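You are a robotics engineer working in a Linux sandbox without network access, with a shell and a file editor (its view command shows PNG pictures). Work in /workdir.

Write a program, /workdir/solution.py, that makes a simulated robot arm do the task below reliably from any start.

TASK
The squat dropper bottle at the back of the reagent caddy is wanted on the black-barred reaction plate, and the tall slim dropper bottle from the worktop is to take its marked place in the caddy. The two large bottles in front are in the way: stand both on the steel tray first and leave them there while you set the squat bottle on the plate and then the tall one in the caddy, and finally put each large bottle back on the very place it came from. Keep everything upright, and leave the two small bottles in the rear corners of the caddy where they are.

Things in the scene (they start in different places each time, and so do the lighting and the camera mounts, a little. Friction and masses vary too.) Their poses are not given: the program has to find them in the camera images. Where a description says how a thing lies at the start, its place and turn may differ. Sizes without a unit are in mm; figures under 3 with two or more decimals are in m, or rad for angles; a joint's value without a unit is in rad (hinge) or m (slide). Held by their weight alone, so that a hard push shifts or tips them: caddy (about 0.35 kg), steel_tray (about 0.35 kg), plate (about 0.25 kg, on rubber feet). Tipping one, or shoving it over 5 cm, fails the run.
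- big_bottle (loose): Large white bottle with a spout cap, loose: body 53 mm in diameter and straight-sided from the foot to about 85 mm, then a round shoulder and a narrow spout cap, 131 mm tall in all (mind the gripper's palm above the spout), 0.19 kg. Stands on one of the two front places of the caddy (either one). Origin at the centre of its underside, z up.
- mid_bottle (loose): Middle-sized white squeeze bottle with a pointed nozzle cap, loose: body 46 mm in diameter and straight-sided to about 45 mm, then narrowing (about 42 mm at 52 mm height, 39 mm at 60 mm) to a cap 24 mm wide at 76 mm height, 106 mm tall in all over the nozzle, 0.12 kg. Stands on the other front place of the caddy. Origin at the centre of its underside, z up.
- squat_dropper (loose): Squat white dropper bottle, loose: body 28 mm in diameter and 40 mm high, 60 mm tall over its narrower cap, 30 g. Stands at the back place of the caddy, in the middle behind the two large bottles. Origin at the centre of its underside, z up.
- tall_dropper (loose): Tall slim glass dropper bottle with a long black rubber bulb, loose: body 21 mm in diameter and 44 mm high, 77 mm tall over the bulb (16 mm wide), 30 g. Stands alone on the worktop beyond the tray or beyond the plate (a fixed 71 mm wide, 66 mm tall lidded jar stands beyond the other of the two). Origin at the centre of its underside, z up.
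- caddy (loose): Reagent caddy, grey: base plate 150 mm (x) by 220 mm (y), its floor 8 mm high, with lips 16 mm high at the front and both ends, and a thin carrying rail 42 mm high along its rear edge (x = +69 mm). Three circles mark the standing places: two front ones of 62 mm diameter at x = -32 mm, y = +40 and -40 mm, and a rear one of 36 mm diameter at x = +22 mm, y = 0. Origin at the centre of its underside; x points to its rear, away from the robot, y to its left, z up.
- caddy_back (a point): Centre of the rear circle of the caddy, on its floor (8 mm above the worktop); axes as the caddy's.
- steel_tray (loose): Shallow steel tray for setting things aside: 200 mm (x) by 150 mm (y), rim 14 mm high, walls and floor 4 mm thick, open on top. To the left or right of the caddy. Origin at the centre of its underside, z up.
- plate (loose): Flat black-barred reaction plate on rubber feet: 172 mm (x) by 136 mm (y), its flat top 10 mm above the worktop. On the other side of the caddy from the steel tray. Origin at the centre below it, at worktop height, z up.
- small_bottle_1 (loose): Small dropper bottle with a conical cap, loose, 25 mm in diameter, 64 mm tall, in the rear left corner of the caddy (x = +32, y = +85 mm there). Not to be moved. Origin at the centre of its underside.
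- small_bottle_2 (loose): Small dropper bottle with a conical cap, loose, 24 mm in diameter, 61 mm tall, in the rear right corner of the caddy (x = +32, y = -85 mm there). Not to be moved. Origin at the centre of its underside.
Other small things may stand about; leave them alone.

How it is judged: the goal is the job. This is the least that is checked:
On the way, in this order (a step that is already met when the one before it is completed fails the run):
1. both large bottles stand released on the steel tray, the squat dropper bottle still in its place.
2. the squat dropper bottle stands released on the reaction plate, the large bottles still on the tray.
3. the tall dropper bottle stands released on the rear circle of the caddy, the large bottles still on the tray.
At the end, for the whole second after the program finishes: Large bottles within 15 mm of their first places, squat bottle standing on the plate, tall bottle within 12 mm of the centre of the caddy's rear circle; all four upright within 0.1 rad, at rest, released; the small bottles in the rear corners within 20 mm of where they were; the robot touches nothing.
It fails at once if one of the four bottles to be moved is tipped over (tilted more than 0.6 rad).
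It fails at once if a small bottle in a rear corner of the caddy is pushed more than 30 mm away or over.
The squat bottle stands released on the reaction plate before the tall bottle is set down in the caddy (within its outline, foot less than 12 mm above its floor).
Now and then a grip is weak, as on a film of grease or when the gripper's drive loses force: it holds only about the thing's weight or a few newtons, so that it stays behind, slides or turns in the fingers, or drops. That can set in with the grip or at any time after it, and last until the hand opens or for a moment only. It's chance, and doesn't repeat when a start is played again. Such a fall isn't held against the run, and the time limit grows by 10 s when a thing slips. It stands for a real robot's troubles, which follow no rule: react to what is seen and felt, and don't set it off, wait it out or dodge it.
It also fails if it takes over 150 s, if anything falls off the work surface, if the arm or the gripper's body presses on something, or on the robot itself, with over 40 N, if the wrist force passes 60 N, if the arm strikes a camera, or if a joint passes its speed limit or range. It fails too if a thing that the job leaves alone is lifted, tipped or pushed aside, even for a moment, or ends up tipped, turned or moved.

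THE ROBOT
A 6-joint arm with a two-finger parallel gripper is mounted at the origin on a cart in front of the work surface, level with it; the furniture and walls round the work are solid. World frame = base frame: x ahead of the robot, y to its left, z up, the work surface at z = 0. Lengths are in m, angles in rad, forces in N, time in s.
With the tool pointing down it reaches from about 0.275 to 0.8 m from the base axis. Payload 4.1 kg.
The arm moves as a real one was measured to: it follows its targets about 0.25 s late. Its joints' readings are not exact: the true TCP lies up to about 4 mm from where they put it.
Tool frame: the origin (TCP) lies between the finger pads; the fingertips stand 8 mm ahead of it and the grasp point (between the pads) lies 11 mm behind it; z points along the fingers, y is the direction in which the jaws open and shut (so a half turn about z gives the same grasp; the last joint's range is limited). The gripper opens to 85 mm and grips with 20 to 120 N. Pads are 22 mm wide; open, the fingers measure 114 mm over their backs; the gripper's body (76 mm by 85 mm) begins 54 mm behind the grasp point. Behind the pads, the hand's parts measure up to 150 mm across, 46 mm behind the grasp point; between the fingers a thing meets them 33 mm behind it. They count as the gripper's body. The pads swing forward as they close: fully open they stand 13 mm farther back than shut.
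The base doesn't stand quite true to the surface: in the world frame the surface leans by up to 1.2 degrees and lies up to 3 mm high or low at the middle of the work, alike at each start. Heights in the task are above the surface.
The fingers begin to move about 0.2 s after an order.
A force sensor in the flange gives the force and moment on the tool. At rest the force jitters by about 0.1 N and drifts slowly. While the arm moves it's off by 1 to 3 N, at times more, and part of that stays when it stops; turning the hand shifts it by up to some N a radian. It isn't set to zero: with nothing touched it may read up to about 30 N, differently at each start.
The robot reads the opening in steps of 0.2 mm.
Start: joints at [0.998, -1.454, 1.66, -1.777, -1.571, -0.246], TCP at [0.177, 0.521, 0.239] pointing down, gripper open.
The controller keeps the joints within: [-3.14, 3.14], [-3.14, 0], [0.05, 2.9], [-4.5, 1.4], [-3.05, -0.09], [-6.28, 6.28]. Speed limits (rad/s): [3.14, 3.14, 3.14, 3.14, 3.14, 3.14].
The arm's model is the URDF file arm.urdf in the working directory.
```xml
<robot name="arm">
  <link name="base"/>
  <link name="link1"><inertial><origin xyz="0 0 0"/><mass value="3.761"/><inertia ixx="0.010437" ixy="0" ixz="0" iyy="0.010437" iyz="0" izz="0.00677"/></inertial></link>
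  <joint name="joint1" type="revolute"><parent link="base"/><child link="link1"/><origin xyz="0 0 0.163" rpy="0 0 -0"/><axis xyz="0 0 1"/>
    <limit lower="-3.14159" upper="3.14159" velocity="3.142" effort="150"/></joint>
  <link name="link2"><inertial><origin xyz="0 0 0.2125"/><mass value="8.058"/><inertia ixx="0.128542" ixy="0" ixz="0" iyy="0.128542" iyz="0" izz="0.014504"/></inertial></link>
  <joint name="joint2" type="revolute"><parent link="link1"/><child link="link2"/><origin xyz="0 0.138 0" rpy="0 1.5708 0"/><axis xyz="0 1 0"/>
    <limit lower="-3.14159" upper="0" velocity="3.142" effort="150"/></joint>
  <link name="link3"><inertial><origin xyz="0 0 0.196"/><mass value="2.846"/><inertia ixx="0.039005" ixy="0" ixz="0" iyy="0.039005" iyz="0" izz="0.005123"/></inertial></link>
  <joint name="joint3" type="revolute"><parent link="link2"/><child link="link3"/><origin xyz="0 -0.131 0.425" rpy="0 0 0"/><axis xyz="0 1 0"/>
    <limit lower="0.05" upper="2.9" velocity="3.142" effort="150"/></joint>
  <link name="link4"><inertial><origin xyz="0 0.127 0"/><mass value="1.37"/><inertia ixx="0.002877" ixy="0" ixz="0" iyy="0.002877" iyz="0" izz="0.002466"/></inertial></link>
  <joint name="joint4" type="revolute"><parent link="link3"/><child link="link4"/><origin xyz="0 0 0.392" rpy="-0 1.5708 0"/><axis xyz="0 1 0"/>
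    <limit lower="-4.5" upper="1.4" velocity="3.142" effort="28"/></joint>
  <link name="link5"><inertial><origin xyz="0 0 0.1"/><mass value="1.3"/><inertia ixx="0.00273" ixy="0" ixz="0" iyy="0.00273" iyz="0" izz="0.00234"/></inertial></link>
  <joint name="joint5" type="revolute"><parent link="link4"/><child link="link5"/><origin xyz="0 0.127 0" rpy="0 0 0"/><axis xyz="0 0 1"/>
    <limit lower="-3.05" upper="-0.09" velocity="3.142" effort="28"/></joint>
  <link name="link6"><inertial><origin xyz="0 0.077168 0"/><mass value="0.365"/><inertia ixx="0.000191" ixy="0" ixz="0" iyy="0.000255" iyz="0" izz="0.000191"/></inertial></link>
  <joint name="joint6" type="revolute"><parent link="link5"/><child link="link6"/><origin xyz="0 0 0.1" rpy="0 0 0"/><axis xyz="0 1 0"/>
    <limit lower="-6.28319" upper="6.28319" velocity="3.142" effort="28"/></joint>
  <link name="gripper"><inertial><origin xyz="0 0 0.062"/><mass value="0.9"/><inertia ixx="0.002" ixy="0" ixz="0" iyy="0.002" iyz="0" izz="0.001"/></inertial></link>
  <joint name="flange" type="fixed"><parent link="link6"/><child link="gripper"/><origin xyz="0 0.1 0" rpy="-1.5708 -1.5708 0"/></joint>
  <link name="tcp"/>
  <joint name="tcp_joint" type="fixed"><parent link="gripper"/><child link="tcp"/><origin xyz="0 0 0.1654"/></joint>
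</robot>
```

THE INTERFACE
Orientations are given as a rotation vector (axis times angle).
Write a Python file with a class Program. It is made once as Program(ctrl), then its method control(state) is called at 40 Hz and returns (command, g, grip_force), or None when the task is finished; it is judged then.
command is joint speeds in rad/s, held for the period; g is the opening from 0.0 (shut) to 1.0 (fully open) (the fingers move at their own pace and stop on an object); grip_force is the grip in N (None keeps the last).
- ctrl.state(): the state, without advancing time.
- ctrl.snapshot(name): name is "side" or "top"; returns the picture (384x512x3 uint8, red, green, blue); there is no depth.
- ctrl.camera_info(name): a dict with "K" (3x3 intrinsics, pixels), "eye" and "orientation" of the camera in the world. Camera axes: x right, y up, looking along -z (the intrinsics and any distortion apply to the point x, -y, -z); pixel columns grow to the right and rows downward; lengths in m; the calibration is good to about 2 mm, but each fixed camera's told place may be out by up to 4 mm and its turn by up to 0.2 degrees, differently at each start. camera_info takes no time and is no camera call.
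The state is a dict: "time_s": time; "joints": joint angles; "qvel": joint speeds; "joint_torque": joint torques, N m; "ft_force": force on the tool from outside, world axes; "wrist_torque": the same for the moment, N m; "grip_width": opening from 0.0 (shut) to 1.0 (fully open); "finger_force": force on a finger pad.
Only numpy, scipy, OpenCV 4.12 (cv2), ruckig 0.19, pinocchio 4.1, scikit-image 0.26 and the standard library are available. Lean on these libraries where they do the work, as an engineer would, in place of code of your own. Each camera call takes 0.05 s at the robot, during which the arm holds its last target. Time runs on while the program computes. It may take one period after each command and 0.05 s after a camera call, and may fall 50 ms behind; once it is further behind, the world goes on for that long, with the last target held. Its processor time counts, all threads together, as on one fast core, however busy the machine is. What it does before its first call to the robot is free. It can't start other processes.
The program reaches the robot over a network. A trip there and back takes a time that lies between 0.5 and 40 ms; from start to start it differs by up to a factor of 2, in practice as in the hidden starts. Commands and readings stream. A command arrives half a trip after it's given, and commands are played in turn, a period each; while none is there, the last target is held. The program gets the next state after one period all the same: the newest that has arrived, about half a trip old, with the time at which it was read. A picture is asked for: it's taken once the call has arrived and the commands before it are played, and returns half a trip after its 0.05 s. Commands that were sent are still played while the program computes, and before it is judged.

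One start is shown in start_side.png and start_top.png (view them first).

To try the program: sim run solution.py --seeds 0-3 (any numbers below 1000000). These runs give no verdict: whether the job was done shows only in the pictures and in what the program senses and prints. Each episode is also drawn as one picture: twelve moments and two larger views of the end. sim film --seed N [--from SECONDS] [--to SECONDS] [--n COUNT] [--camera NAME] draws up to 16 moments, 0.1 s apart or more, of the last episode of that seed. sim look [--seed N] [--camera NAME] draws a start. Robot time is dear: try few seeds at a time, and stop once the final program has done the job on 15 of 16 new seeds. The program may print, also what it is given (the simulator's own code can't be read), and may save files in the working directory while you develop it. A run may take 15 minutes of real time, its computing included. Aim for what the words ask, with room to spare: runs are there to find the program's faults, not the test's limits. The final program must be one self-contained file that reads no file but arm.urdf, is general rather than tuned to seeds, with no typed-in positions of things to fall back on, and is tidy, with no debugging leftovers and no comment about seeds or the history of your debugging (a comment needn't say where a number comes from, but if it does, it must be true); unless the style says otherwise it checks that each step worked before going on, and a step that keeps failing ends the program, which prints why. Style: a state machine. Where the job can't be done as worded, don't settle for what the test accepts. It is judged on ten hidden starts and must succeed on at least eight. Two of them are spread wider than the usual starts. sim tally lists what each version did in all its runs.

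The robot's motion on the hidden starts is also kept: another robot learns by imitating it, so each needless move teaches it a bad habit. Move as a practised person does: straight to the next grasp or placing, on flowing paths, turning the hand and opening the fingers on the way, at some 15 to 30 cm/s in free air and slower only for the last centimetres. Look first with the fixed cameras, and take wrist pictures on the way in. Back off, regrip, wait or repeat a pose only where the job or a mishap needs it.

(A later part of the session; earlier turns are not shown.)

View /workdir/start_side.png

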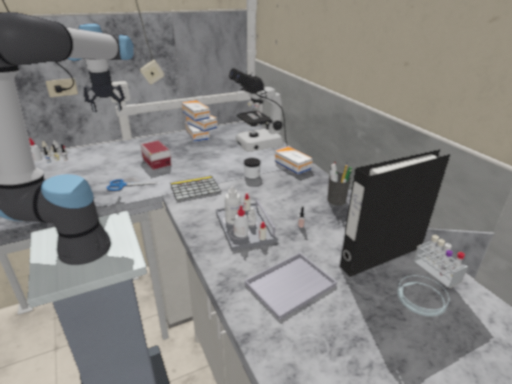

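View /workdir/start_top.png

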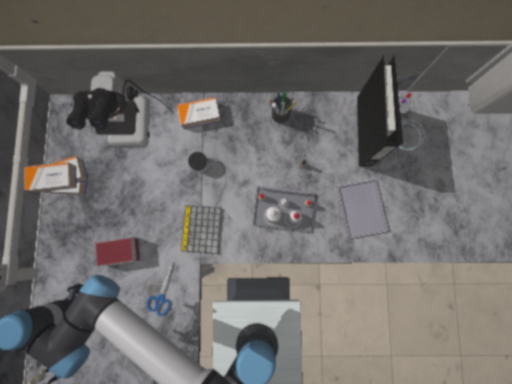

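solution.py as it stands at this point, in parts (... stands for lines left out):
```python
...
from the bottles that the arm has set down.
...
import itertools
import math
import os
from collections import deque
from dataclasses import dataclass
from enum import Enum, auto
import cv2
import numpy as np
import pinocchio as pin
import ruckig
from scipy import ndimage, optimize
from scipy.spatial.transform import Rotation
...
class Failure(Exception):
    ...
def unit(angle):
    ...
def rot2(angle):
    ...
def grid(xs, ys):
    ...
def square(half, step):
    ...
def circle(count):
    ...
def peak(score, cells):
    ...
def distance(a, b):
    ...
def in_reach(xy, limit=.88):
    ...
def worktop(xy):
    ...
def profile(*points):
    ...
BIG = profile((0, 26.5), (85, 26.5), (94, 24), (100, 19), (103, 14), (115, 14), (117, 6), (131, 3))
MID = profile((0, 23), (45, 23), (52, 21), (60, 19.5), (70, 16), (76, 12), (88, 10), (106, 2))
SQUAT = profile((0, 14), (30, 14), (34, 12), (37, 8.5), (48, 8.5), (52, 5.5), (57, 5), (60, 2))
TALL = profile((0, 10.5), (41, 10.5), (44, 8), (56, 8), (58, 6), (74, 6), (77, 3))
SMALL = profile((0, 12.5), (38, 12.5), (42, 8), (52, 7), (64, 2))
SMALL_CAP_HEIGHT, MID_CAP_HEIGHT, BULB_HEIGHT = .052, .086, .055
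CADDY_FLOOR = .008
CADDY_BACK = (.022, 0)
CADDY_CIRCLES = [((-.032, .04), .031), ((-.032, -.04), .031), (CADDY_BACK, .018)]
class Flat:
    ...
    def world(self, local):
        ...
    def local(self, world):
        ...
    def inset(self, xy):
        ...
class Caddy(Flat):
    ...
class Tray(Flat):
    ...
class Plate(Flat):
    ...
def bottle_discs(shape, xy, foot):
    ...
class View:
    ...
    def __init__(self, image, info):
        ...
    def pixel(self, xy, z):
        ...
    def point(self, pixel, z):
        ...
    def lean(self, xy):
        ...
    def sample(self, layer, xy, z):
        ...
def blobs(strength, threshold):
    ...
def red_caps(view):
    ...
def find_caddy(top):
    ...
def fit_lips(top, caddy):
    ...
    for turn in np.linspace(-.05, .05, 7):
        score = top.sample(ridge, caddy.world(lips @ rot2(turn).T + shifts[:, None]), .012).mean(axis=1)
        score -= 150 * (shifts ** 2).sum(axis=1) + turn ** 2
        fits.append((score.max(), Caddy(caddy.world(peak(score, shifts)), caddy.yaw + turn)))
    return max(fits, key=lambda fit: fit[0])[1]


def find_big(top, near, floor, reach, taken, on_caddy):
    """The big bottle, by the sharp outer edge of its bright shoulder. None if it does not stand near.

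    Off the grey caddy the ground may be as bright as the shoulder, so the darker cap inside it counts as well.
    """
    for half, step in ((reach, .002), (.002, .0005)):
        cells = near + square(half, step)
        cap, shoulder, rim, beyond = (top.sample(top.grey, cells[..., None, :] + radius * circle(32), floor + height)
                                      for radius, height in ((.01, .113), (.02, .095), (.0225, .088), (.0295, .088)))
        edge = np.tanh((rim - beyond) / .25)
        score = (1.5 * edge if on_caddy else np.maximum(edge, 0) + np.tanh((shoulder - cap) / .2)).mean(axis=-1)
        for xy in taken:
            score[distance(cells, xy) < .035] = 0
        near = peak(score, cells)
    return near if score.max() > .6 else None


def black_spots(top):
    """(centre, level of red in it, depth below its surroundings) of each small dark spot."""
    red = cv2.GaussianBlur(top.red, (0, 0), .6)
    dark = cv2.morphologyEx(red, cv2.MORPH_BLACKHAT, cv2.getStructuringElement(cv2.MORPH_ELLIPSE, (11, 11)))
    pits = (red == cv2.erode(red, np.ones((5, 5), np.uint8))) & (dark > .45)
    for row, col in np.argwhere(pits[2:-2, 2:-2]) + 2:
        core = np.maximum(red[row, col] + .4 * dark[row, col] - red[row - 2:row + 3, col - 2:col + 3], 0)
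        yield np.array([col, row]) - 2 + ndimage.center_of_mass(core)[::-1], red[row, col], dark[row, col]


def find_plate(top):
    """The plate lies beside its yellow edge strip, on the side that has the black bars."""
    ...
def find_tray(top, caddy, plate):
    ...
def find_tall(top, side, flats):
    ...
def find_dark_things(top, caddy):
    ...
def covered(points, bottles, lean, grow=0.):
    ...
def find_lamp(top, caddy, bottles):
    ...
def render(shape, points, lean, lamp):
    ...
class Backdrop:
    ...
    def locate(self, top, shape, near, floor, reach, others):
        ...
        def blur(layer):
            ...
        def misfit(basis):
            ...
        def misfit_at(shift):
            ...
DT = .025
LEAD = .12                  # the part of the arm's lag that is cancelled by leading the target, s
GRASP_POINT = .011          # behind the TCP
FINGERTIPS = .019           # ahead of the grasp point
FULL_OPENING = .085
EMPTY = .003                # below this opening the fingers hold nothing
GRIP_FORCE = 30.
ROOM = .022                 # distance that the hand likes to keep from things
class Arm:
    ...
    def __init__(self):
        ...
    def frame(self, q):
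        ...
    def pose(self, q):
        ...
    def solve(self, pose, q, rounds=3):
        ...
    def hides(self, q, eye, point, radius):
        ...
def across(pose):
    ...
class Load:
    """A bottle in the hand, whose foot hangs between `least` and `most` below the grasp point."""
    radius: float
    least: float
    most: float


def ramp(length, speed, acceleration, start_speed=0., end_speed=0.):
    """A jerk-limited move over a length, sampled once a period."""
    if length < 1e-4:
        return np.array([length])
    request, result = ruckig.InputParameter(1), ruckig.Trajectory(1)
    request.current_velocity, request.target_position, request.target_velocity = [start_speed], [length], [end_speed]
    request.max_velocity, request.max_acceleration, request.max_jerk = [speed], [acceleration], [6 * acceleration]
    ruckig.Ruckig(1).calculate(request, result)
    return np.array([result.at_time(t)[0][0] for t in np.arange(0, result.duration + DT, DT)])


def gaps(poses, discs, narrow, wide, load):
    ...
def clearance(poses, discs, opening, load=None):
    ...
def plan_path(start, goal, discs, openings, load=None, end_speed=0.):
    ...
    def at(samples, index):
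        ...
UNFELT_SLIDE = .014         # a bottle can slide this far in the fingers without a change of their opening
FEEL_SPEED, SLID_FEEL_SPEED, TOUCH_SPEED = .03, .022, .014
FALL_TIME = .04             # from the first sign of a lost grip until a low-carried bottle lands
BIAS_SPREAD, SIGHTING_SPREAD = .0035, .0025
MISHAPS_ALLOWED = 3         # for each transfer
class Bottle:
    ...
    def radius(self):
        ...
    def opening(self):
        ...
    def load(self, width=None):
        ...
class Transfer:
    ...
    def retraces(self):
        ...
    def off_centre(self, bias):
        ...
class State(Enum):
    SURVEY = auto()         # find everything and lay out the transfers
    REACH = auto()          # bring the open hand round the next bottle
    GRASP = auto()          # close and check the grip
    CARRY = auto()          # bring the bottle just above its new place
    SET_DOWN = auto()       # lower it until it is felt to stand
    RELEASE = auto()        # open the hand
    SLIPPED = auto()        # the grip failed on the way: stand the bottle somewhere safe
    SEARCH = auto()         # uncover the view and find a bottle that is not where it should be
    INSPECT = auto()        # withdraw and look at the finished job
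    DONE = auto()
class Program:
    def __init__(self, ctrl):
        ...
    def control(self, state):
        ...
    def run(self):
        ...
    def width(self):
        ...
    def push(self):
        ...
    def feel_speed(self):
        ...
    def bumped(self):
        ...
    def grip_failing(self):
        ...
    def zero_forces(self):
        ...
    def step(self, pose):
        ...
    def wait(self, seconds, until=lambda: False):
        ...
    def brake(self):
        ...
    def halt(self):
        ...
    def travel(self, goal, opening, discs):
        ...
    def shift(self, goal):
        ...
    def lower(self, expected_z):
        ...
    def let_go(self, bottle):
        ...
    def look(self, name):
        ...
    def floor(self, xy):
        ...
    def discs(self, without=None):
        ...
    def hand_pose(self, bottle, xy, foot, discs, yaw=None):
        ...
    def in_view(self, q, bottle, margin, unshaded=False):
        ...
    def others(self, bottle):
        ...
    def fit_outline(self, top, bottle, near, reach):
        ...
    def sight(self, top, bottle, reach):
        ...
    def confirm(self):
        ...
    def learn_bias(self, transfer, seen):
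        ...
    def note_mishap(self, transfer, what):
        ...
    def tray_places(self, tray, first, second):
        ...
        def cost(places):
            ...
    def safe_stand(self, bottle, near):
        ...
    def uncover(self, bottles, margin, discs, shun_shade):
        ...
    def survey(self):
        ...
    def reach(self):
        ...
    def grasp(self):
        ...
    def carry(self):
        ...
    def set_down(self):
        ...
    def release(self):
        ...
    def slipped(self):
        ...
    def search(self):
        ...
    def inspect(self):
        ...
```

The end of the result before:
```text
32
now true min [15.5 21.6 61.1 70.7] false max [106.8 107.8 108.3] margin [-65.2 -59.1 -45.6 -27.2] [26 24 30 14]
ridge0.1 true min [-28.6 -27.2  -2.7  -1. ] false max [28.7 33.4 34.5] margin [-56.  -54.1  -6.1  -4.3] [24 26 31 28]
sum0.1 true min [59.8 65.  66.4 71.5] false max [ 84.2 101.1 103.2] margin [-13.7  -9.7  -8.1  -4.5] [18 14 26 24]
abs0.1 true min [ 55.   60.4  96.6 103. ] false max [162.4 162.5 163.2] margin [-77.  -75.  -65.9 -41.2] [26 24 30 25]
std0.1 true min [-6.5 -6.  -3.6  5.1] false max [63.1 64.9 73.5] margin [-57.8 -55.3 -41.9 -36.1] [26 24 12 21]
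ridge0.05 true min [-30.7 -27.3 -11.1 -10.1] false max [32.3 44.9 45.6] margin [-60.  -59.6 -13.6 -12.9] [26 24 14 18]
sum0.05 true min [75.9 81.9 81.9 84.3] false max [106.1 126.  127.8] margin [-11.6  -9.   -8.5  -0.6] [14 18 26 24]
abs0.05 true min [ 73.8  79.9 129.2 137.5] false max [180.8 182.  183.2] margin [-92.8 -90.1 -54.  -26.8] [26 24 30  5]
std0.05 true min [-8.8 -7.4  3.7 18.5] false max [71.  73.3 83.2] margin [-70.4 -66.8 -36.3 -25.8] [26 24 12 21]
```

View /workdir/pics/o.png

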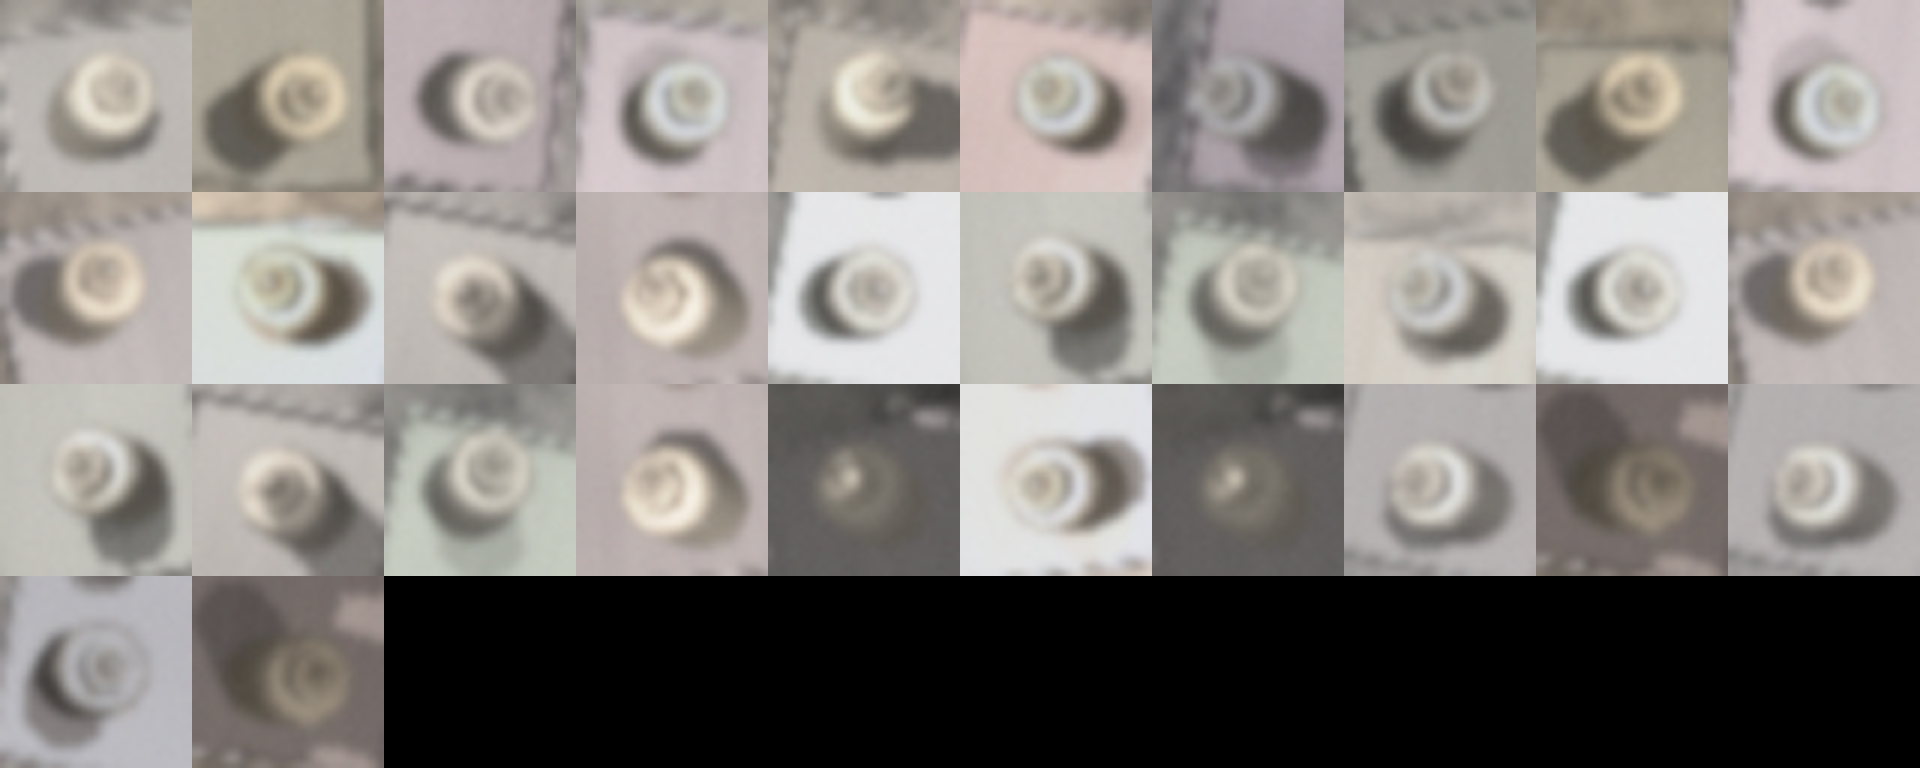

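```bash
cd /workdir/dev; python3 - <<'E'
s=open('ring2.py').read()
s=s[:s.index("run('now'")]+'''
for k in(.05,.03):
 for ro in(.0265,.028):
  for ri in(.0205,.0225):
   for wc in(1,.5):
    run('k%s ro%s ri%s wc%s'%(k,ro,ri,wc),lambda g:(T((g(ri,.092)-g(ro,.088))/k)+wc*T((g(.02,.095)-g(.014,.106))/k)).mean(-1))
'''
open('ring3.py','w').write(s)
E
python3 ring3.py
```

```text
32
k0.05 ro0.0265 ri0.0205 wc1 true min [ 77.   80.3 119.1 126.8] false max [ 87.8 110.1 113.4] margin [-6.9 -0.7 27.2 28. ] [26 24 31 28]
k0.05 ro0.0265 ri0.0205 wc0.5 true min [86.7 88.6 89.4 91.6] false max [73.6 81.8 84.5] margin [19.1 26.6 32.4 33. ] [26 24 28 31]
k0.05 ro0.0265 ri0.0225 wc1 true min [ 68.7  72.5  91.8 101.6] false max [ 90.6 106.2 109.8] margin [-6.8 -5.6 11.3 18.7] [26 24 18 14]
k0.05 ro0.0265 ri0.0225 wc0.5 true min [62.  64.3 78.5 80.9] false max [68.9 78.5 81.4] margin [14.3 16.9 18.7 19.7] [18 14 30 26]
k0.05 ro0.028 ri0.0205 wc1 true min [78.8 82.  89.5 96.9] false max [ 95.8 118.7 121.3] margin [-7.7 -2.5 15.4 20. ] [26 24 18 14]
k0.05 ro0.028 ri0.0205 wc0.5 true min [59.5 59.8 85.6 86.2] false max [83.9 90.2 92.4] margin [ 5.7  6.  17.2 18.9] [14 18 30 26]
k0.05 ro0.028 ri0.0225 wc1 true min [62.3 72.1 74.8 78.5] false max [ 96.1 116.5 119.9] margin [-19.6 -11.8  -5.3  -2.2] [18 14 26 24]
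k0.05 ro0.028 ri0.0225 wc0.5 true min [32.5 39.1 67.3 71. ] false max [77.5 88.8 91.6] margin [-19.9 -13.1   0.5  15.8] [18 14 30 11]
k0.03 ro0.0265 ri0.0205 wc1 true min [ 82.5  86.  139.3 140.1] false max [103.2 122.  126.1] margin [-12.9  -3.   29.7  29.7] [26 24 31 28]
k0.03 ro0.0265 ri0.0205 wc0.5 true min [ 91.1  92.9 104.3 104.4] false max [84.9 90.9 94.9] margin [13.  24.2 28.8 31. ] [26 24  4 28]
k0.03 ro0.0265 ri0.0225 wc1 true min [ 80.5  84.2 106.1 111.8] false max [106.5 119.  123.3] margin [-7.4 -4.5 18.9 19.7] [26 24 30 18]
k0.03 ro0.0265 ri0.0225 wc0.5 true min [67.6 70.2 89.1 91.1] false max [77.9 88.4 92.1] margin [14.9 19.6 19.7 21.5] [30 14 26 18]
k0.03 ro0.028 ri0.0205 wc1 true min [ 82.7  86.2 101.7 105.1] false max [106.4 129.5 131.6] margin [-14.6  -6.3  20.2  20.5] [26 24 30 18]
k0.03 ro0.028 ri0.0205 wc0.5 true min [61.  65.9 91.3 93.1] false max [ 90.3  99.  101.5] margin [ 6.7 10.6 12.4 16. ] [14 18 26 30]
k0.03 ro0.028 ri0.0225 wc1 true min [69.7 76.8 82.  85.7] false max [109.4 127.9 131.1] margin [-20.1 -13.9 -10.1  -7. ] [18 14 26 30]
k0.03 ro0.028 ri0.0225 wc0.5 true min [35.8 41.2 74.5 80.4] false max [ 84.5  97.8 100. ] margin [-17.  -10.6  -3.8  16.3] [18 14 30 11]
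```

```bash
cd /workdir; python3 - <<'E'
s=open('solution.py').read()
i=s.index('def find_big(');j=s.index('def black_spots')
s=s[:i]+'''def find_big(top, near, floor, reach, taken, on_caddy):
    """The big bottle, by the sharp outer edge of its bright shoulder. None if it does not stand near.

    Off the grey caddy the ground may be as bright as the shoulder: there it shows as a faint ring round a darker cap.
    """
    def brighter(cells, inner, outer, contrast):
        a, b = (top.sample(top.grey, cells[..., None, :] + radius * circle(32), floor + height)
                for radius, height in (inner, outer))
        return np.tanh((a - b) / contrast).mean(axis=-1)

    for half, step in ((reach, .002), (.002, .0005)):
        cells = near + square(half, step)
        if on_caddy:
            score = 2 * brighter(cells, (.0225, .088), (.0295, .088), .25)
        else:
            score = (brighter(cells, (.0205, .092), (.0265, .088), .05)
                     + .5 * brighter(cells, (.02, .095), (.014, .106), .05))
        for xy in taken:
            score[distance(cells, xy) < .035] = 0
        near = peak(score, cells)
    return near if score.max() > .8 else None


'''+s[j:]
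s=s.replace("def ramp(length, speed, acceleration, start_speed=0., end_speed=0.):","def ramp(length, speed, acceleration, end_speed=0.):").replace("request.current_velocity, request.target_position, request.target_velocity = [start_speed], [length], [end_speed]","request.target_position, request.target_velocity = [length], [end_speed]")
open('solution.py','w').write(s)
E
sed -n '/-- the job/,$p' solution.py; awk 'length>120' solution.py | wc -l; wc -l solution.py
```

```text
# ---------------------------------------------------------------- the job

UNFELT_SLIDE = .014         # a bottle can slide this far in the fingers without a change of their opening
FEEL_SPEED, SLID_FEEL_SPEED, TOUCH_SPEED = .03, .022, .014
FALL_TIME = .04             # from the first sign of a lost grip until a low-carried bottle lands
BIAS_SPREAD, SIGHTING_SPREAD = .0035, .0025
MISHAPS_ALLOWED = 3         # for each transfer


@dataclass(eq=False)
class Bottle:
    name: str
    shape: np.ndarray
    grasp_height: float
    least_grip: float           # pad force below which it is not safely held, N
    xy: np.ndarray = None
    foot: float = 0.

    @property
    def radius(self):
        return self.shape[1, 0]

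    @property
    def opening(self):
        return min(2 * self.radius + .032, FULL_OPENING)

    def load(self, width=None):
        """How it hangs in the hand: as grasped, or having slid until the fingertips close to this width."""
        most = self.grasp_height
        if width is not None:
            heights, radii = self.shape
            most = max(most, np.interp(-width / 2 + .001, -radii, heights) + FINGERTIPS)
        return Load(self.radius, self.grasp_height, most)


@dataclass(eq=False)
class Transfer:
    """One bottle to one place."""
    bottle: Bottle
    xy: np.ndarray
    tolerance: float
    undoes: "Transfer" = None
    mishaps: int = 0
    source: np.ndarray = None   # where the bottle was seen before the grasp
    picked: np.ndarray = None   # the hand's pose at the grasp ...
    placed: np.ndarray = None   # ... and at set-down, if the bottle kept still in the fingers

    @property
    def retraces(self):
        """Undoing a clean transfer with the same turns of the hand cancels most of the error in the bottle's place."""
        return self.undoes is not None and self.undoes.placed is not None and not self.mishaps

    def off_centre(self, bias):
        """The jaws centre the bottle along their axis; this is how far off it stays across them."""
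        return across(self.picked) @ (self.source - bias - self.picked[:2])


class State(Enum):
    SURVEY = auto()         # find everything and lay out the transfers
    REACH = auto()          # bring the open hand round the next bottle
    GRASP = auto()          # close and check the grip
    CARRY = auto()          # bring the bottle just above its new place
    SET_DOWN = auto()       # lower it until it is felt to stand
    RELEASE = auto()        # open the hand
    SLIPPED = auto()        # the grip failed on the way: stand the bottle somewhere safe
    SEARCH = auto()         # uncover the view and find a bottle that is not where it should be
    INSPECT = auto()        # withdraw and look at the finished job
    DONE = auto()


class Program:
    def __init__(self, ctrl):
        self.ctrl = ctrl
        self.arm = Arm()
        self.big = Bottle("big bottle", BIG, .086, 12.)
        self.mid = Bottle("mid bottle", MID, .062, 12.)
        self.squat = Bottle("squat dropper bottle", SQUAT, .033, 3.5)
        self.tall = Bottle("tall dropper bottle", TALL, .044, 3.5)
        self.bottles = [self.big, self.mid, self.squat, self.tall]
        self.flats = self.smalls = self.fixtures = self.backdrop = None
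        self.transfers = deque()
        self.unconfirmed = []                   # finished transfers whose bottle no picture has shown yet
        self.bias = np.zeros(2)
        self.bias_equations = [np.c_[np.eye(2), np.zeros(2)] / BIAS_SPREAD]

        self.phase = State.SURVEY
        self.state = self.pose = self.q = self.q_sent = None
        self.velocity = np.zeros(4)
        self.opening = FULL_OPENING
        self.forces = deque(maxlen=8)           # the latest wrist forces, in the hand's axes
        self.pad_forces = deque(maxlen=3)
        self.gripped_width, self.has_slid, self.expected_z = 0., False, 0.
        self.machine = self.run()

    def control(self, state):
        self.state = state
        fx, fy, fz = state["ft_force"]
        self.forces.append(np.append([fx, fy] @ rot2(self.arm.pose(state["joints"])[3]), fz))
        self.pad_forces.append(state["finger_force"])
        speeds = next(self.machine, None)
        return None if speeds is None else (speeds, self.opening / FULL_OPENING, GRIP_FORCE)

    def run(self):
        """Each state is a generator that yields a command for every period and returns the next state."""
        self.q = self.q_sent = np.array(self.state["joints"])
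        self.pose = self.arm.pose(self.q)
        try:
            while self.phase is not State.DONE:
                self.phase = yield from getattr(self, self.phase.name.lower())()
        except Failure as failure:
            print(f"Stopped in state {self.phase.name}: {failure}")
            yield from self.brake()

    # ------------------------------------------------------------ moving and feeling

    @property
    def width(self):
        return self.state["grip_width"] * FULL_OPENING

    @property
    def push(self):
        """The rise of the upward force on the hand over the last fifth of a second."""
        return self.forces[-1][2] - self.forces[0][2]

    @property
    def feel_speed(self):
        return SLID_FEEL_SPEED if self.has_slid else FEEL_SPEED

    def bumped(self):
        return self.push > 9 or distance(self.forces[-1], self.forces[0]) > 14

    def grip_failing(self):
        return self.width < self.gripped_width - .003 or max(self.pad_forces) < self.transfers[0].bottle.least_grip

    def zero_forces(self):
        self.forces.extend([self.forces[-1]] * self.forces.maxlen)

    def step(self, pose):
        """Joint speeds that take the arm's target to this pose, plus the lead."""
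        q = self.arm.solve(pose, self.q)
        speeds = np.clip((q + LEAD * (q - self.q) / DT - self.q_sent) / DT, -2.8, 2.8)
        self.velocity = (pose - self.pose) / DT
        self.pose, self.q, self.q_sent = np.array(pose), q, self.q_sent + speeds * DT
        return speeds

    def wait(self, seconds, until=lambda: False):
        deadline = self.state["time_s"] + seconds
        while self.state["time_s"] < deadline and not until():
            yield self.step(self.pose)

    def brake(self):
        velocity = self.velocity
        for share in np.linspace(1, 0, 7)[1:]:
            yield self.step(self.pose + share * velocity * DT)

    def halt(self):
        """Drops the target back to where the arm is."""
        actual = self.arm.pose(self.state["joints"])
        actual[3] += 2 * math.pi * round((self.pose[3] - actual[3]) / (2 * math.pi))
        self.pose, self.q, self.velocity = actual, self.arm.solve(actual, self.q), np.zeros(4)

    def travel(self, goal, opening, discs):
        """Moves the empty hand, setting the fingers on the way. Returns whether it arrived without a bump."""
        self.zero_forces()
        for pose, progress in zip(*plan_path(self.pose, goal, discs, (max(self.opening, self.width), opening))):
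            if progress > .25:
                self.opening = opening
            if self.bumped():
                self.halt()
                yield from self.wait(.25)
                return False
            yield self.step(pose)
        return True

    def shift(self, goal):
        """A short straight move, cut short by a bump."""
        start, length = self.pose, np.linalg.norm(goal[:3] - self.pose[:3])
        self.zero_forces()
        for done in ramp(length, .1, .8) if length > .0005 else ():
            if self.bumped():
                self.halt()
                break
            yield self.step(start + done / length * (goal - start))

    def lower(self, expected_z):
        """Descends until the held bottle stands. Returns False if it is lost from the fingers."""
        while self.pose[2] > expected_z - .006 and self.width > EMPTY:
            if self.push > 3.5:
                self.halt()
                before = self.forces[0][2]
                yield from self.wait(.15, lambda: self.forces[-1][2] - before > 7)
                if self.forces[-1][2] - before > 3:
                    break
            wanted = self.feel_speed if self.pose[2] > expected_z + .003 else TOUCH_SPEED
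            sinking = -self.velocity[2] + np.clip(wanted + self.velocity[2], -.01, .01)
            yield self.step(self.pose - [0, 0, sinking * DT, 0])
        return self.width > EMPTY

    def let_go(self, bottle):
        """Opens the hand, and uses the moment of rest to look at earlier work."""
        held = self.width
        self.opening = bottle.opening
        yield from self.wait(2 * DT)
        self.confirm()
        yield from self.wait(1., lambda: self.width > min(held + .006, bottle.opening - .002))
        if self.width < min(held + .004, bottle.opening - .002):
            raise Failure(f"the fingers do not open from the {bottle.name}")

    # ------------------------------------------------------------ knowing where things are

    def look(self, name):
        return View(self.ctrl.snapshot(name), self.ctrl.camera_info(name))

    def floor(self, xy):
        return worktop(xy) + sum(flat.floor for flat in self.flats if flat.inset(xy) > 0)

    def discs(self, without=None):
        """All obstacles, in the arm's frame."""
        rows = [disc for b in self.bottles if b is not without for disc in bottle_discs(b.shape, b.xy, b.foot)]
        return np.vstack([rows, self.fixtures]) - [*self.bias, 0, 0]

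    def hand_pose(self, bottle, xy, foot, discs, yaw=None):
        """The pose round a bottle that has room enough and is nearest to a yaw (else the present one), and that room."""
        yaws = (self.pose[3] if yaw is None else yaw) + np.radians(np.arange(-90, 91, 5))
        turns = np.abs(yaws - yaws.mean())
        poses = np.array([[*(xy - self.bias), foot + bottle.grasp_height, option] for option in yaws])
        room = np.minimum(clearance(poses, discs, bottle.opening), ROOM)
        wound_up = np.abs(self.q[5] - yaws + self.pose[3]) > 5.5
        best = np.argmin(.02 * np.exp(-room / .01) + .003 * turns + wound_up)
        return poses[best], room[best]

    def in_view(self, q, bottle, margin, unshaded=False):
        """Whether the arm at q leaves the bottle visible to the top camera, and if so asked, in the lamp's light."""
        middle = np.append(bottle.xy - self.bias, bottle.foot + bottle.shape[0, -1] / 2)
        eyes = [self.backdrop.first.eye] + [middle + [*self.backdrop.lamp, 1]] * unshaded
        return not any(self.arm.hides(q, eye, middle, bottle.radius + margin) for eye in eyes)

    def others(self, bottle):
        return [(b.xy, b.shape) for b in self.bottles if b is not bottle] + [(xy, SMALL) for xy in self.smalls]

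    def fit_outline(self, top, bottle, near, reach):
        """Where the bottle's whole outline fits within reach of a place, or None."""
        xy, share = self.backdrop.locate(top, bottle.shape, near, self.floor(near), reach, self.others(bottle))
        return xy if share > .5 else None

    def sight(self, top, bottle, reach):
        """Where the bottle's most telling feature puts it, within reach of its supposed place; or None."""
        near, floor, taken = bottle.xy, self.floor(bottle.xy), [xy for xy, _ in self.others(bottle)]
        if bottle is self.squat:
            places = [self.fit_outline(top, bottle, near, reach)]
        elif bottle is self.big:
            places = [find_big(top, near, floor, reach, taken, self.backdrop.caddy.inset(near) > 0)]
        elif bottle is self.mid:
            places = [top.point(cap, floor + MID_CAP_HEIGHT) for cap in red_caps(top)]
        else:
            spots = sorted(black_spots(top), key=lambda spot: spot[1])
            places = [top.point(centre, floor + BULB_HEIGHT) for centre, _, _ in spots]
        return next((xy for xy in places
                     if xy is not None and distance(xy, near) < reach and distance(taken, xy).min() > .02), None)

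    def confirm(self):
        """Checks the bottles set down earlier, as far as the arm lets the top camera see them."""
        visible = [transfer for transfer in self.unconfirmed if self.in_view(self.q, transfer.bottle, .02)]
        top = self.look("top") if visible else None
        for transfer in visible:
            bottle = transfer.bottle
            xy = self.sight(top, bottle, .022)
            if xy is None:
                continue
            if distance(xy, transfer.xy) > transfer.tolerance:
                # Shadows can mislead every feature but the red cap, so the outline must agree.
                outline = xy if bottle is self.mid else self.fit_outline(top, bottle, xy, .018)
                if outline is None or distance(outline, xy) > .005:
                    continue
                self.note_mishap(transfer, f"the {bottle.name} stands off its place")
                transfer.placed = transfer.undoes = None
                self.transfers.appendleft(transfer)
            elif bottle in (self.big, self.mid) and transfer.undoes is None and transfer.placed is not None:
                self.learn_bias(transfer, xy)
            bottle.xy = xy
            self.unconfirmed.remove(transfer)

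    def learn_bias(self, transfer, seen):
        """Compares where a bottle is seen with where the hand left it."""
        residual = seen - transfer.placed[:2] - across(transfer.placed) * transfer.off_centre(0)
        factor = np.eye(2) - np.outer(across(transfer.placed), across(transfer.picked))
        self.bias_equations.append(np.c_[factor, residual] / SIGHTING_SPREAD)
        equations = np.vstack(self.bias_equations)
        self.bias = np.linalg.lstsq(equations[:, :2], equations[:, 2], rcond=None)[0]

    def note_mishap(self, transfer, what):
        print(f"{self.state['time_s']:.1f} s: {what}")
        transfer.mishaps += 1
        if transfer.mishaps > MISHAPS_ALLOWED:
            raise Failure(f"moving the {transfer.bottle.name} keeps failing; last of all, {what}")

    def tray_places(self, tray, first, second):
        """Two places on the tray that leave room for the hand, with the second's way not over the first."""
        fixed = np.vstack([self.fixtures, bottle_discs(TALL, self.tall.xy, self.tall.foot)])

        def cost(places):
            a, b = places
            at_a, at_b = (np.array(bottle_discs(bottle.shape, xy, self.floor(xy))) for bottle, xy in ((first, a), (second, b)))
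            rooms = [self.hand_pose(first, a, self.floor(a), fixed)[1],
                     self.hand_pose(second, b, self.floor(b), np.vstack([fixed, at_a]))[1],
                     self.hand_pose(self.tall, self.tall.xy, self.tall.foot, np.vstack([self.fixtures, at_a, at_b]))[1]]
            passing = distance(np.linspace(second.xy, b, 30), a).min()
            return distance(first.xy, a) + distance(second.xy, b) - 30 * sum(rooms) - 5 * min(passing, .08)

        return min((tray.world([(x, y_a), (-x, y_b)]) for x in (-.048, .048)
                    for y_a, y_b in itertools.product((-.02, 0, .02), repeat=2)), key=cost)

    def safe_stand(self, bottle, near):
        """The nearest place where a bottle stands level, clear of edges and of other things; None if there is none."""
        places = (near + square(.06, .005)).reshape(-1, 2)
        good = (places[:, 0] > .34) & in_reach(places, .79)
        for flat in self.flats:
            good &= np.abs(flat.inset(places) - .002) > bottle.radius + .01
        discs, load = self.discs(bottle), bottle.load()
        for xy in sorted(places[good], key=lambda place: distance(place, near)):
            way = np.linspace(self.pose, [*(xy - self.bias), self.pose[2], self.pose[3]], 6)
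            way[-1, 2] = self.floor(xy) + bottle.grasp_height
            if clearance(way, discs, bottle.opening, load).min() > .008:
                return xy
        return None

    def uncover(self, bottles, margin, discs, shun_shade):
        """Moves the hand up and the shortest way aside, until the top camera sees all round these bottles."""
        poses = [np.array([x, y, .19, self.pose[3]]) for x in np.arange(.36, .62, .05) for y in np.arange(-.3, .41, .05)]
        poses.sort(key=lambda option: distance(option, self.pose))
        for unshaded, pose in itertools.product(sorted({shun_shade, False}, reverse=True), poses):
            q = self.arm.solve(pose, self.q, rounds=6)
            if (all(self.in_view(q, bottle, margin, unshaded) for bottle in bottles)
                    and clearance(pose[None], discs, FULL_OPENING)[0] > ROOM):
                break
        else:
            raise Failure("there is no place for the arm that leaves the top camera a free view")
        if not (yield from self.travel(pose, self.opening, discs)):
            raise Failure("the hand bumped into something while withdrawing")
        yield from self.wait(.15)

    # ------------------------------------------------------------ states

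    def survey(self):
        top, side = self.look("top"), self.look("side")
        caddy, self.smalls, self.mid.xy = find_caddy(top)
        plate = find_plate(top)
        tray = find_tray(top, caddy, plate)
        self.flats = [caddy, plate, tray]
        other_front = caddy.world([-.032, -.048 * np.sign(caddy.local(self.mid.xy)[1])])
        self.big.xy = find_big(top, other_front, self.floor(other_front), .03, [self.mid.xy, *self.smalls], True)
        if self.big.xy is None:
            raise Failure("the big bottle is not seen in the caddy")
        self.tall.xy = find_tall(top, side, self.flats)
        back = caddy.world(CADDY_BACK)
        others = [(self.big.xy, BIG), (self.mid.xy, MID)] + [(xy, SMALL) for xy in self.smalls]
        self.backdrop = Backdrop(top, caddy, find_lamp(top, caddy, others + [(back, SQUAT)]), self.tall.xy)
        self.squat.xy, share = self.backdrop.locate(top, SQUAT, back, self.floor(back), .021, others)
        if share < .15:
            raise Failure("the squat dropper bottle is not seen at the back of the caddy")
        for bottle in self.bottles:
            bottle.foot = self.floor(bottle.xy)
        rail = [[*caddy.world([.069, y]), .005, .042] for y in np.linspace(-.1, .1, 21)]
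        corners = [bottle_discs(SMALL, xy, self.floor(xy)) for xy in self.smalls]
        self.fixtures = np.vstack([rail, *corners, find_dark_things(top, caddy)])

        first, second = sorted([self.big, self.mid], key=lambda bottle: distance(bottle.xy, tray.xy))
        places = self.tray_places(tray, first, second)
        parking = [Transfer(bottle, place, .02) for bottle, place in zip((first, second), places)]
        exchange = [Transfer(self.squat, plate.xy, .03), Transfer(self.tall, back, .01)]
        returns = [Transfer(parked.bottle, parked.bottle.xy, .011, undoes=parked) for parked in reversed(parking)]
        self.transfers.extend(parking + exchange + returns)
        yield self.step(self.pose)
        return State.REACH

    def reach(self):
        transfer = self.transfers[0]
        bottle = transfer.bottle
        self.unconfirmed = [t for t in self.unconfirmed if t.bottle is not bottle]
        yaw = None
        if transfer.retraces:
            parked = transfer.undoes
            bottle.xy = parked.placed[:2] + self.bias + parked.off_centre(self.bias) * across(parked.placed)
            yaw = parked.placed[3] + math.pi * round((self.pose[3] - parked.placed[3]) / math.pi)
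        goal, room = self.hand_pose(bottle, bottle.xy, bottle.foot, self.discs(bottle), yaw)
        if room < .002:
            raise Failure(f"there is no room for the hand round the {bottle.name}")
        if not (yield from self.travel(goal, bottle.opening, self.discs())):
            self.note_mishap(transfer, f"the hand bumped into something on its way to the {bottle.name}")
            return State.SEARCH
        yield from self.wait(1., lambda: self.width > bottle.opening - .004)
        return State.GRASP

    def grasp(self):
        transfer = self.transfers[0]
        bottle = transfer.bottle
        self.opening = 0.
        yield from self.wait(2 * DT)
        self.confirm()
        yield from self.wait(.9, lambda: min(self.pad_forces) > bottle.least_grip or self.width < EMPTY)
        self.gripped_width, self.has_slid = self.width, False
        transfer.source, transfer.picked, transfer.placed = bottle.xy, self.pose, None
        if self.transfers[0] is not transfer:
            yield from self.let_go(bottle)
            return State.REACH
        if not -.009 < self.width - 2 * bottle.radius < .003:
            self.note_mishap(transfer, f"the fingers closed to {1000 * self.width:.0f} mm, which is not the {bottle.name}")
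            yield from self.let_go(bottle)
            return State.SEARCH
        if self.grip_failing():
            self.note_mishap(transfer, f"the grip on the {bottle.name} is weak")
            yield from self.let_go(bottle)
            return State.GRASP
        return State.CARRY

    def carry(self):
        transfer = self.transfers[0]
        bottle = transfer.bottle
        discs = self.discs(bottle)
        yaw = self.pose[3] + transfer.undoes.picked[3] - transfer.undoes.placed[3] if transfer.retraces else None
        goal, room = self.hand_pose(bottle, transfer.xy, self.floor(transfer.xy), discs, yaw)
        if room < .002:
            raise Failure(f"there is no room for the hand where the {bottle.name} is to go")
        goal[:2] -= transfer.off_centre(self.bias) * across(goal)
        load = bottle.load(self.width if self.has_slid else None)
        above = goal + [0, 0, max(load.most - load.least, UNFELT_SLIDE), 0]
        self.zero_forces()
        for pose in plan_path(self.pose, above, discs, (self.width,) * 2, load, self.feel_speed)[0]:
            if self.grip_failing():
                return State.SLIPPED
            if distance(pose, goal) < .001 and self.push > 3.5:
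                break
            if self.bumped():
                self.halt()
                return State.SLIPPED
            yield self.step(pose)
        self.expected_z = goal[2]
        return State.SET_DOWN

    def set_down(self):
        transfer = self.transfers[0]
        bottle = transfer.bottle
        if not (yield from self.lower(self.expected_z)):
            return State.SLIPPED
        steady = not self.has_slid and abs(self.pose[2] - self.expected_z) < .004
        transfer.placed = self.pose if steady else None
        bottle.xy, bottle.foot = transfer.xy, self.floor(transfer.xy)
        return State.RELEASE

    def release(self):
        transfer = self.transfers.popleft()
        yield from self.let_go(transfer.bottle)
        self.unconfirmed.append(transfer)
        return State.REACH if self.transfers else State.INSPECT

    def slipped(self):
        transfer = self.transfers[0]
        bottle = transfer.bottle
        self.note_mishap(transfer, f"the {bottle.name} is slipping")
        self.has_slid = True
        landing = (self.arm.pose(self.state["joints"]) + FALL_TIME * self.velocity)[:2] + self.bias
        yield from self.brake()
        yield from self.wait(.3, lambda: min(self.pad_forces) > bottle.least_grip or self.width < EMPTY)
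        here, load = self.pose[:2] + self.bias, bottle.load(self.width)
        held = self.width > EMPTY
        landed = not held or self.pose[2] - load.most < self.floor(landing) + .004
        at_source = distance(landing if landed else here, bottle.xy) < .025
        at_target = distance(here, transfer.xy) < .025 and not (at_source or landed)
        if at_source or at_target:
            place = bottle.xy if at_source else transfer.xy
        elif landed:
            place = landing
        else:
            place = self.safe_stand(bottle, here) if self.grip_failing() else None
            if place is None:
                self.gripped_width = self.width
                return State.CARRY
        if held:
            yield from self.shift(np.array([*(place - self.bias), *self.pose[2:]]))
            held = yield from self.lower(self.floor(place) + load.least)
        bottle.xy, bottle.foot = place, self.floor(place)
        if not held:
            return State.SEARCH
        if at_target:
            return State.RELEASE
        yield from self.let_go(bottle)
        yield from self.wait(1., lambda: self.width > bottle.opening - .004)
        return State.SEARCH if landed and not at_source else State.REACH

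    def search(self):
        transfer = self.transfers[0]
        bottle = transfer.bottle
        somewhere = [*(bottle.xy - self.bias), .06, bottle.foot + bottle.shape[0, -1]]
        yield from self.uncover([bottle], .06, np.vstack([self.discs(bottle), somewhere]), shun_shade=True)
        top = self.look("top")
        for reach in (.018, .04, .07):
            xy = self.sight(top, bottle, reach)
            # Away from its place, a cap or bulb may be that of a fallen bottle: the outline has to fit as well.
            if xy is not None and (distance(xy, bottle.xy) < .01 or self.fit_outline(top, bottle, xy, .005) is not None):
                break
        else:
            raise Failure(f"the {bottle.name} is not seen standing; it has probably fallen over")
        bottle.xy, bottle.foot = xy, self.floor(xy)
        if distance(bottle.xy, transfer.xy) < transfer.tolerance / 2:
            self.transfers.popleft()
        return State.REACH if self.transfers else State.INSPECT

    def inspect(self):
        yield from self.uncover([transfer.bottle for transfer in self.unconfirmed], .025, self.discs(), shun_shade=False)
        self.confirm()
        if self.transfers:
            return State.REACH
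        for transfer in self.unconfirmed:
            if transfer.placed is None or transfer.mishaps:
                self.note_mishap(transfer, f"the {transfer.bottle.name} is not seen in its place")
                self.unconfirmed.remove(transfer)
                self.transfers.append(transfer)
                return State.SEARCH
        if self.unconfirmed:
            names = " and the ".join(transfer.bottle.name for transfer in self.unconfirmed)
            raise Failure(f"the {names} went down as planned, but the camera does not confirm it")
        print("Done: all four bottles were seen standing in their places.")
        return State.DONE
8
1075 solution.py
```

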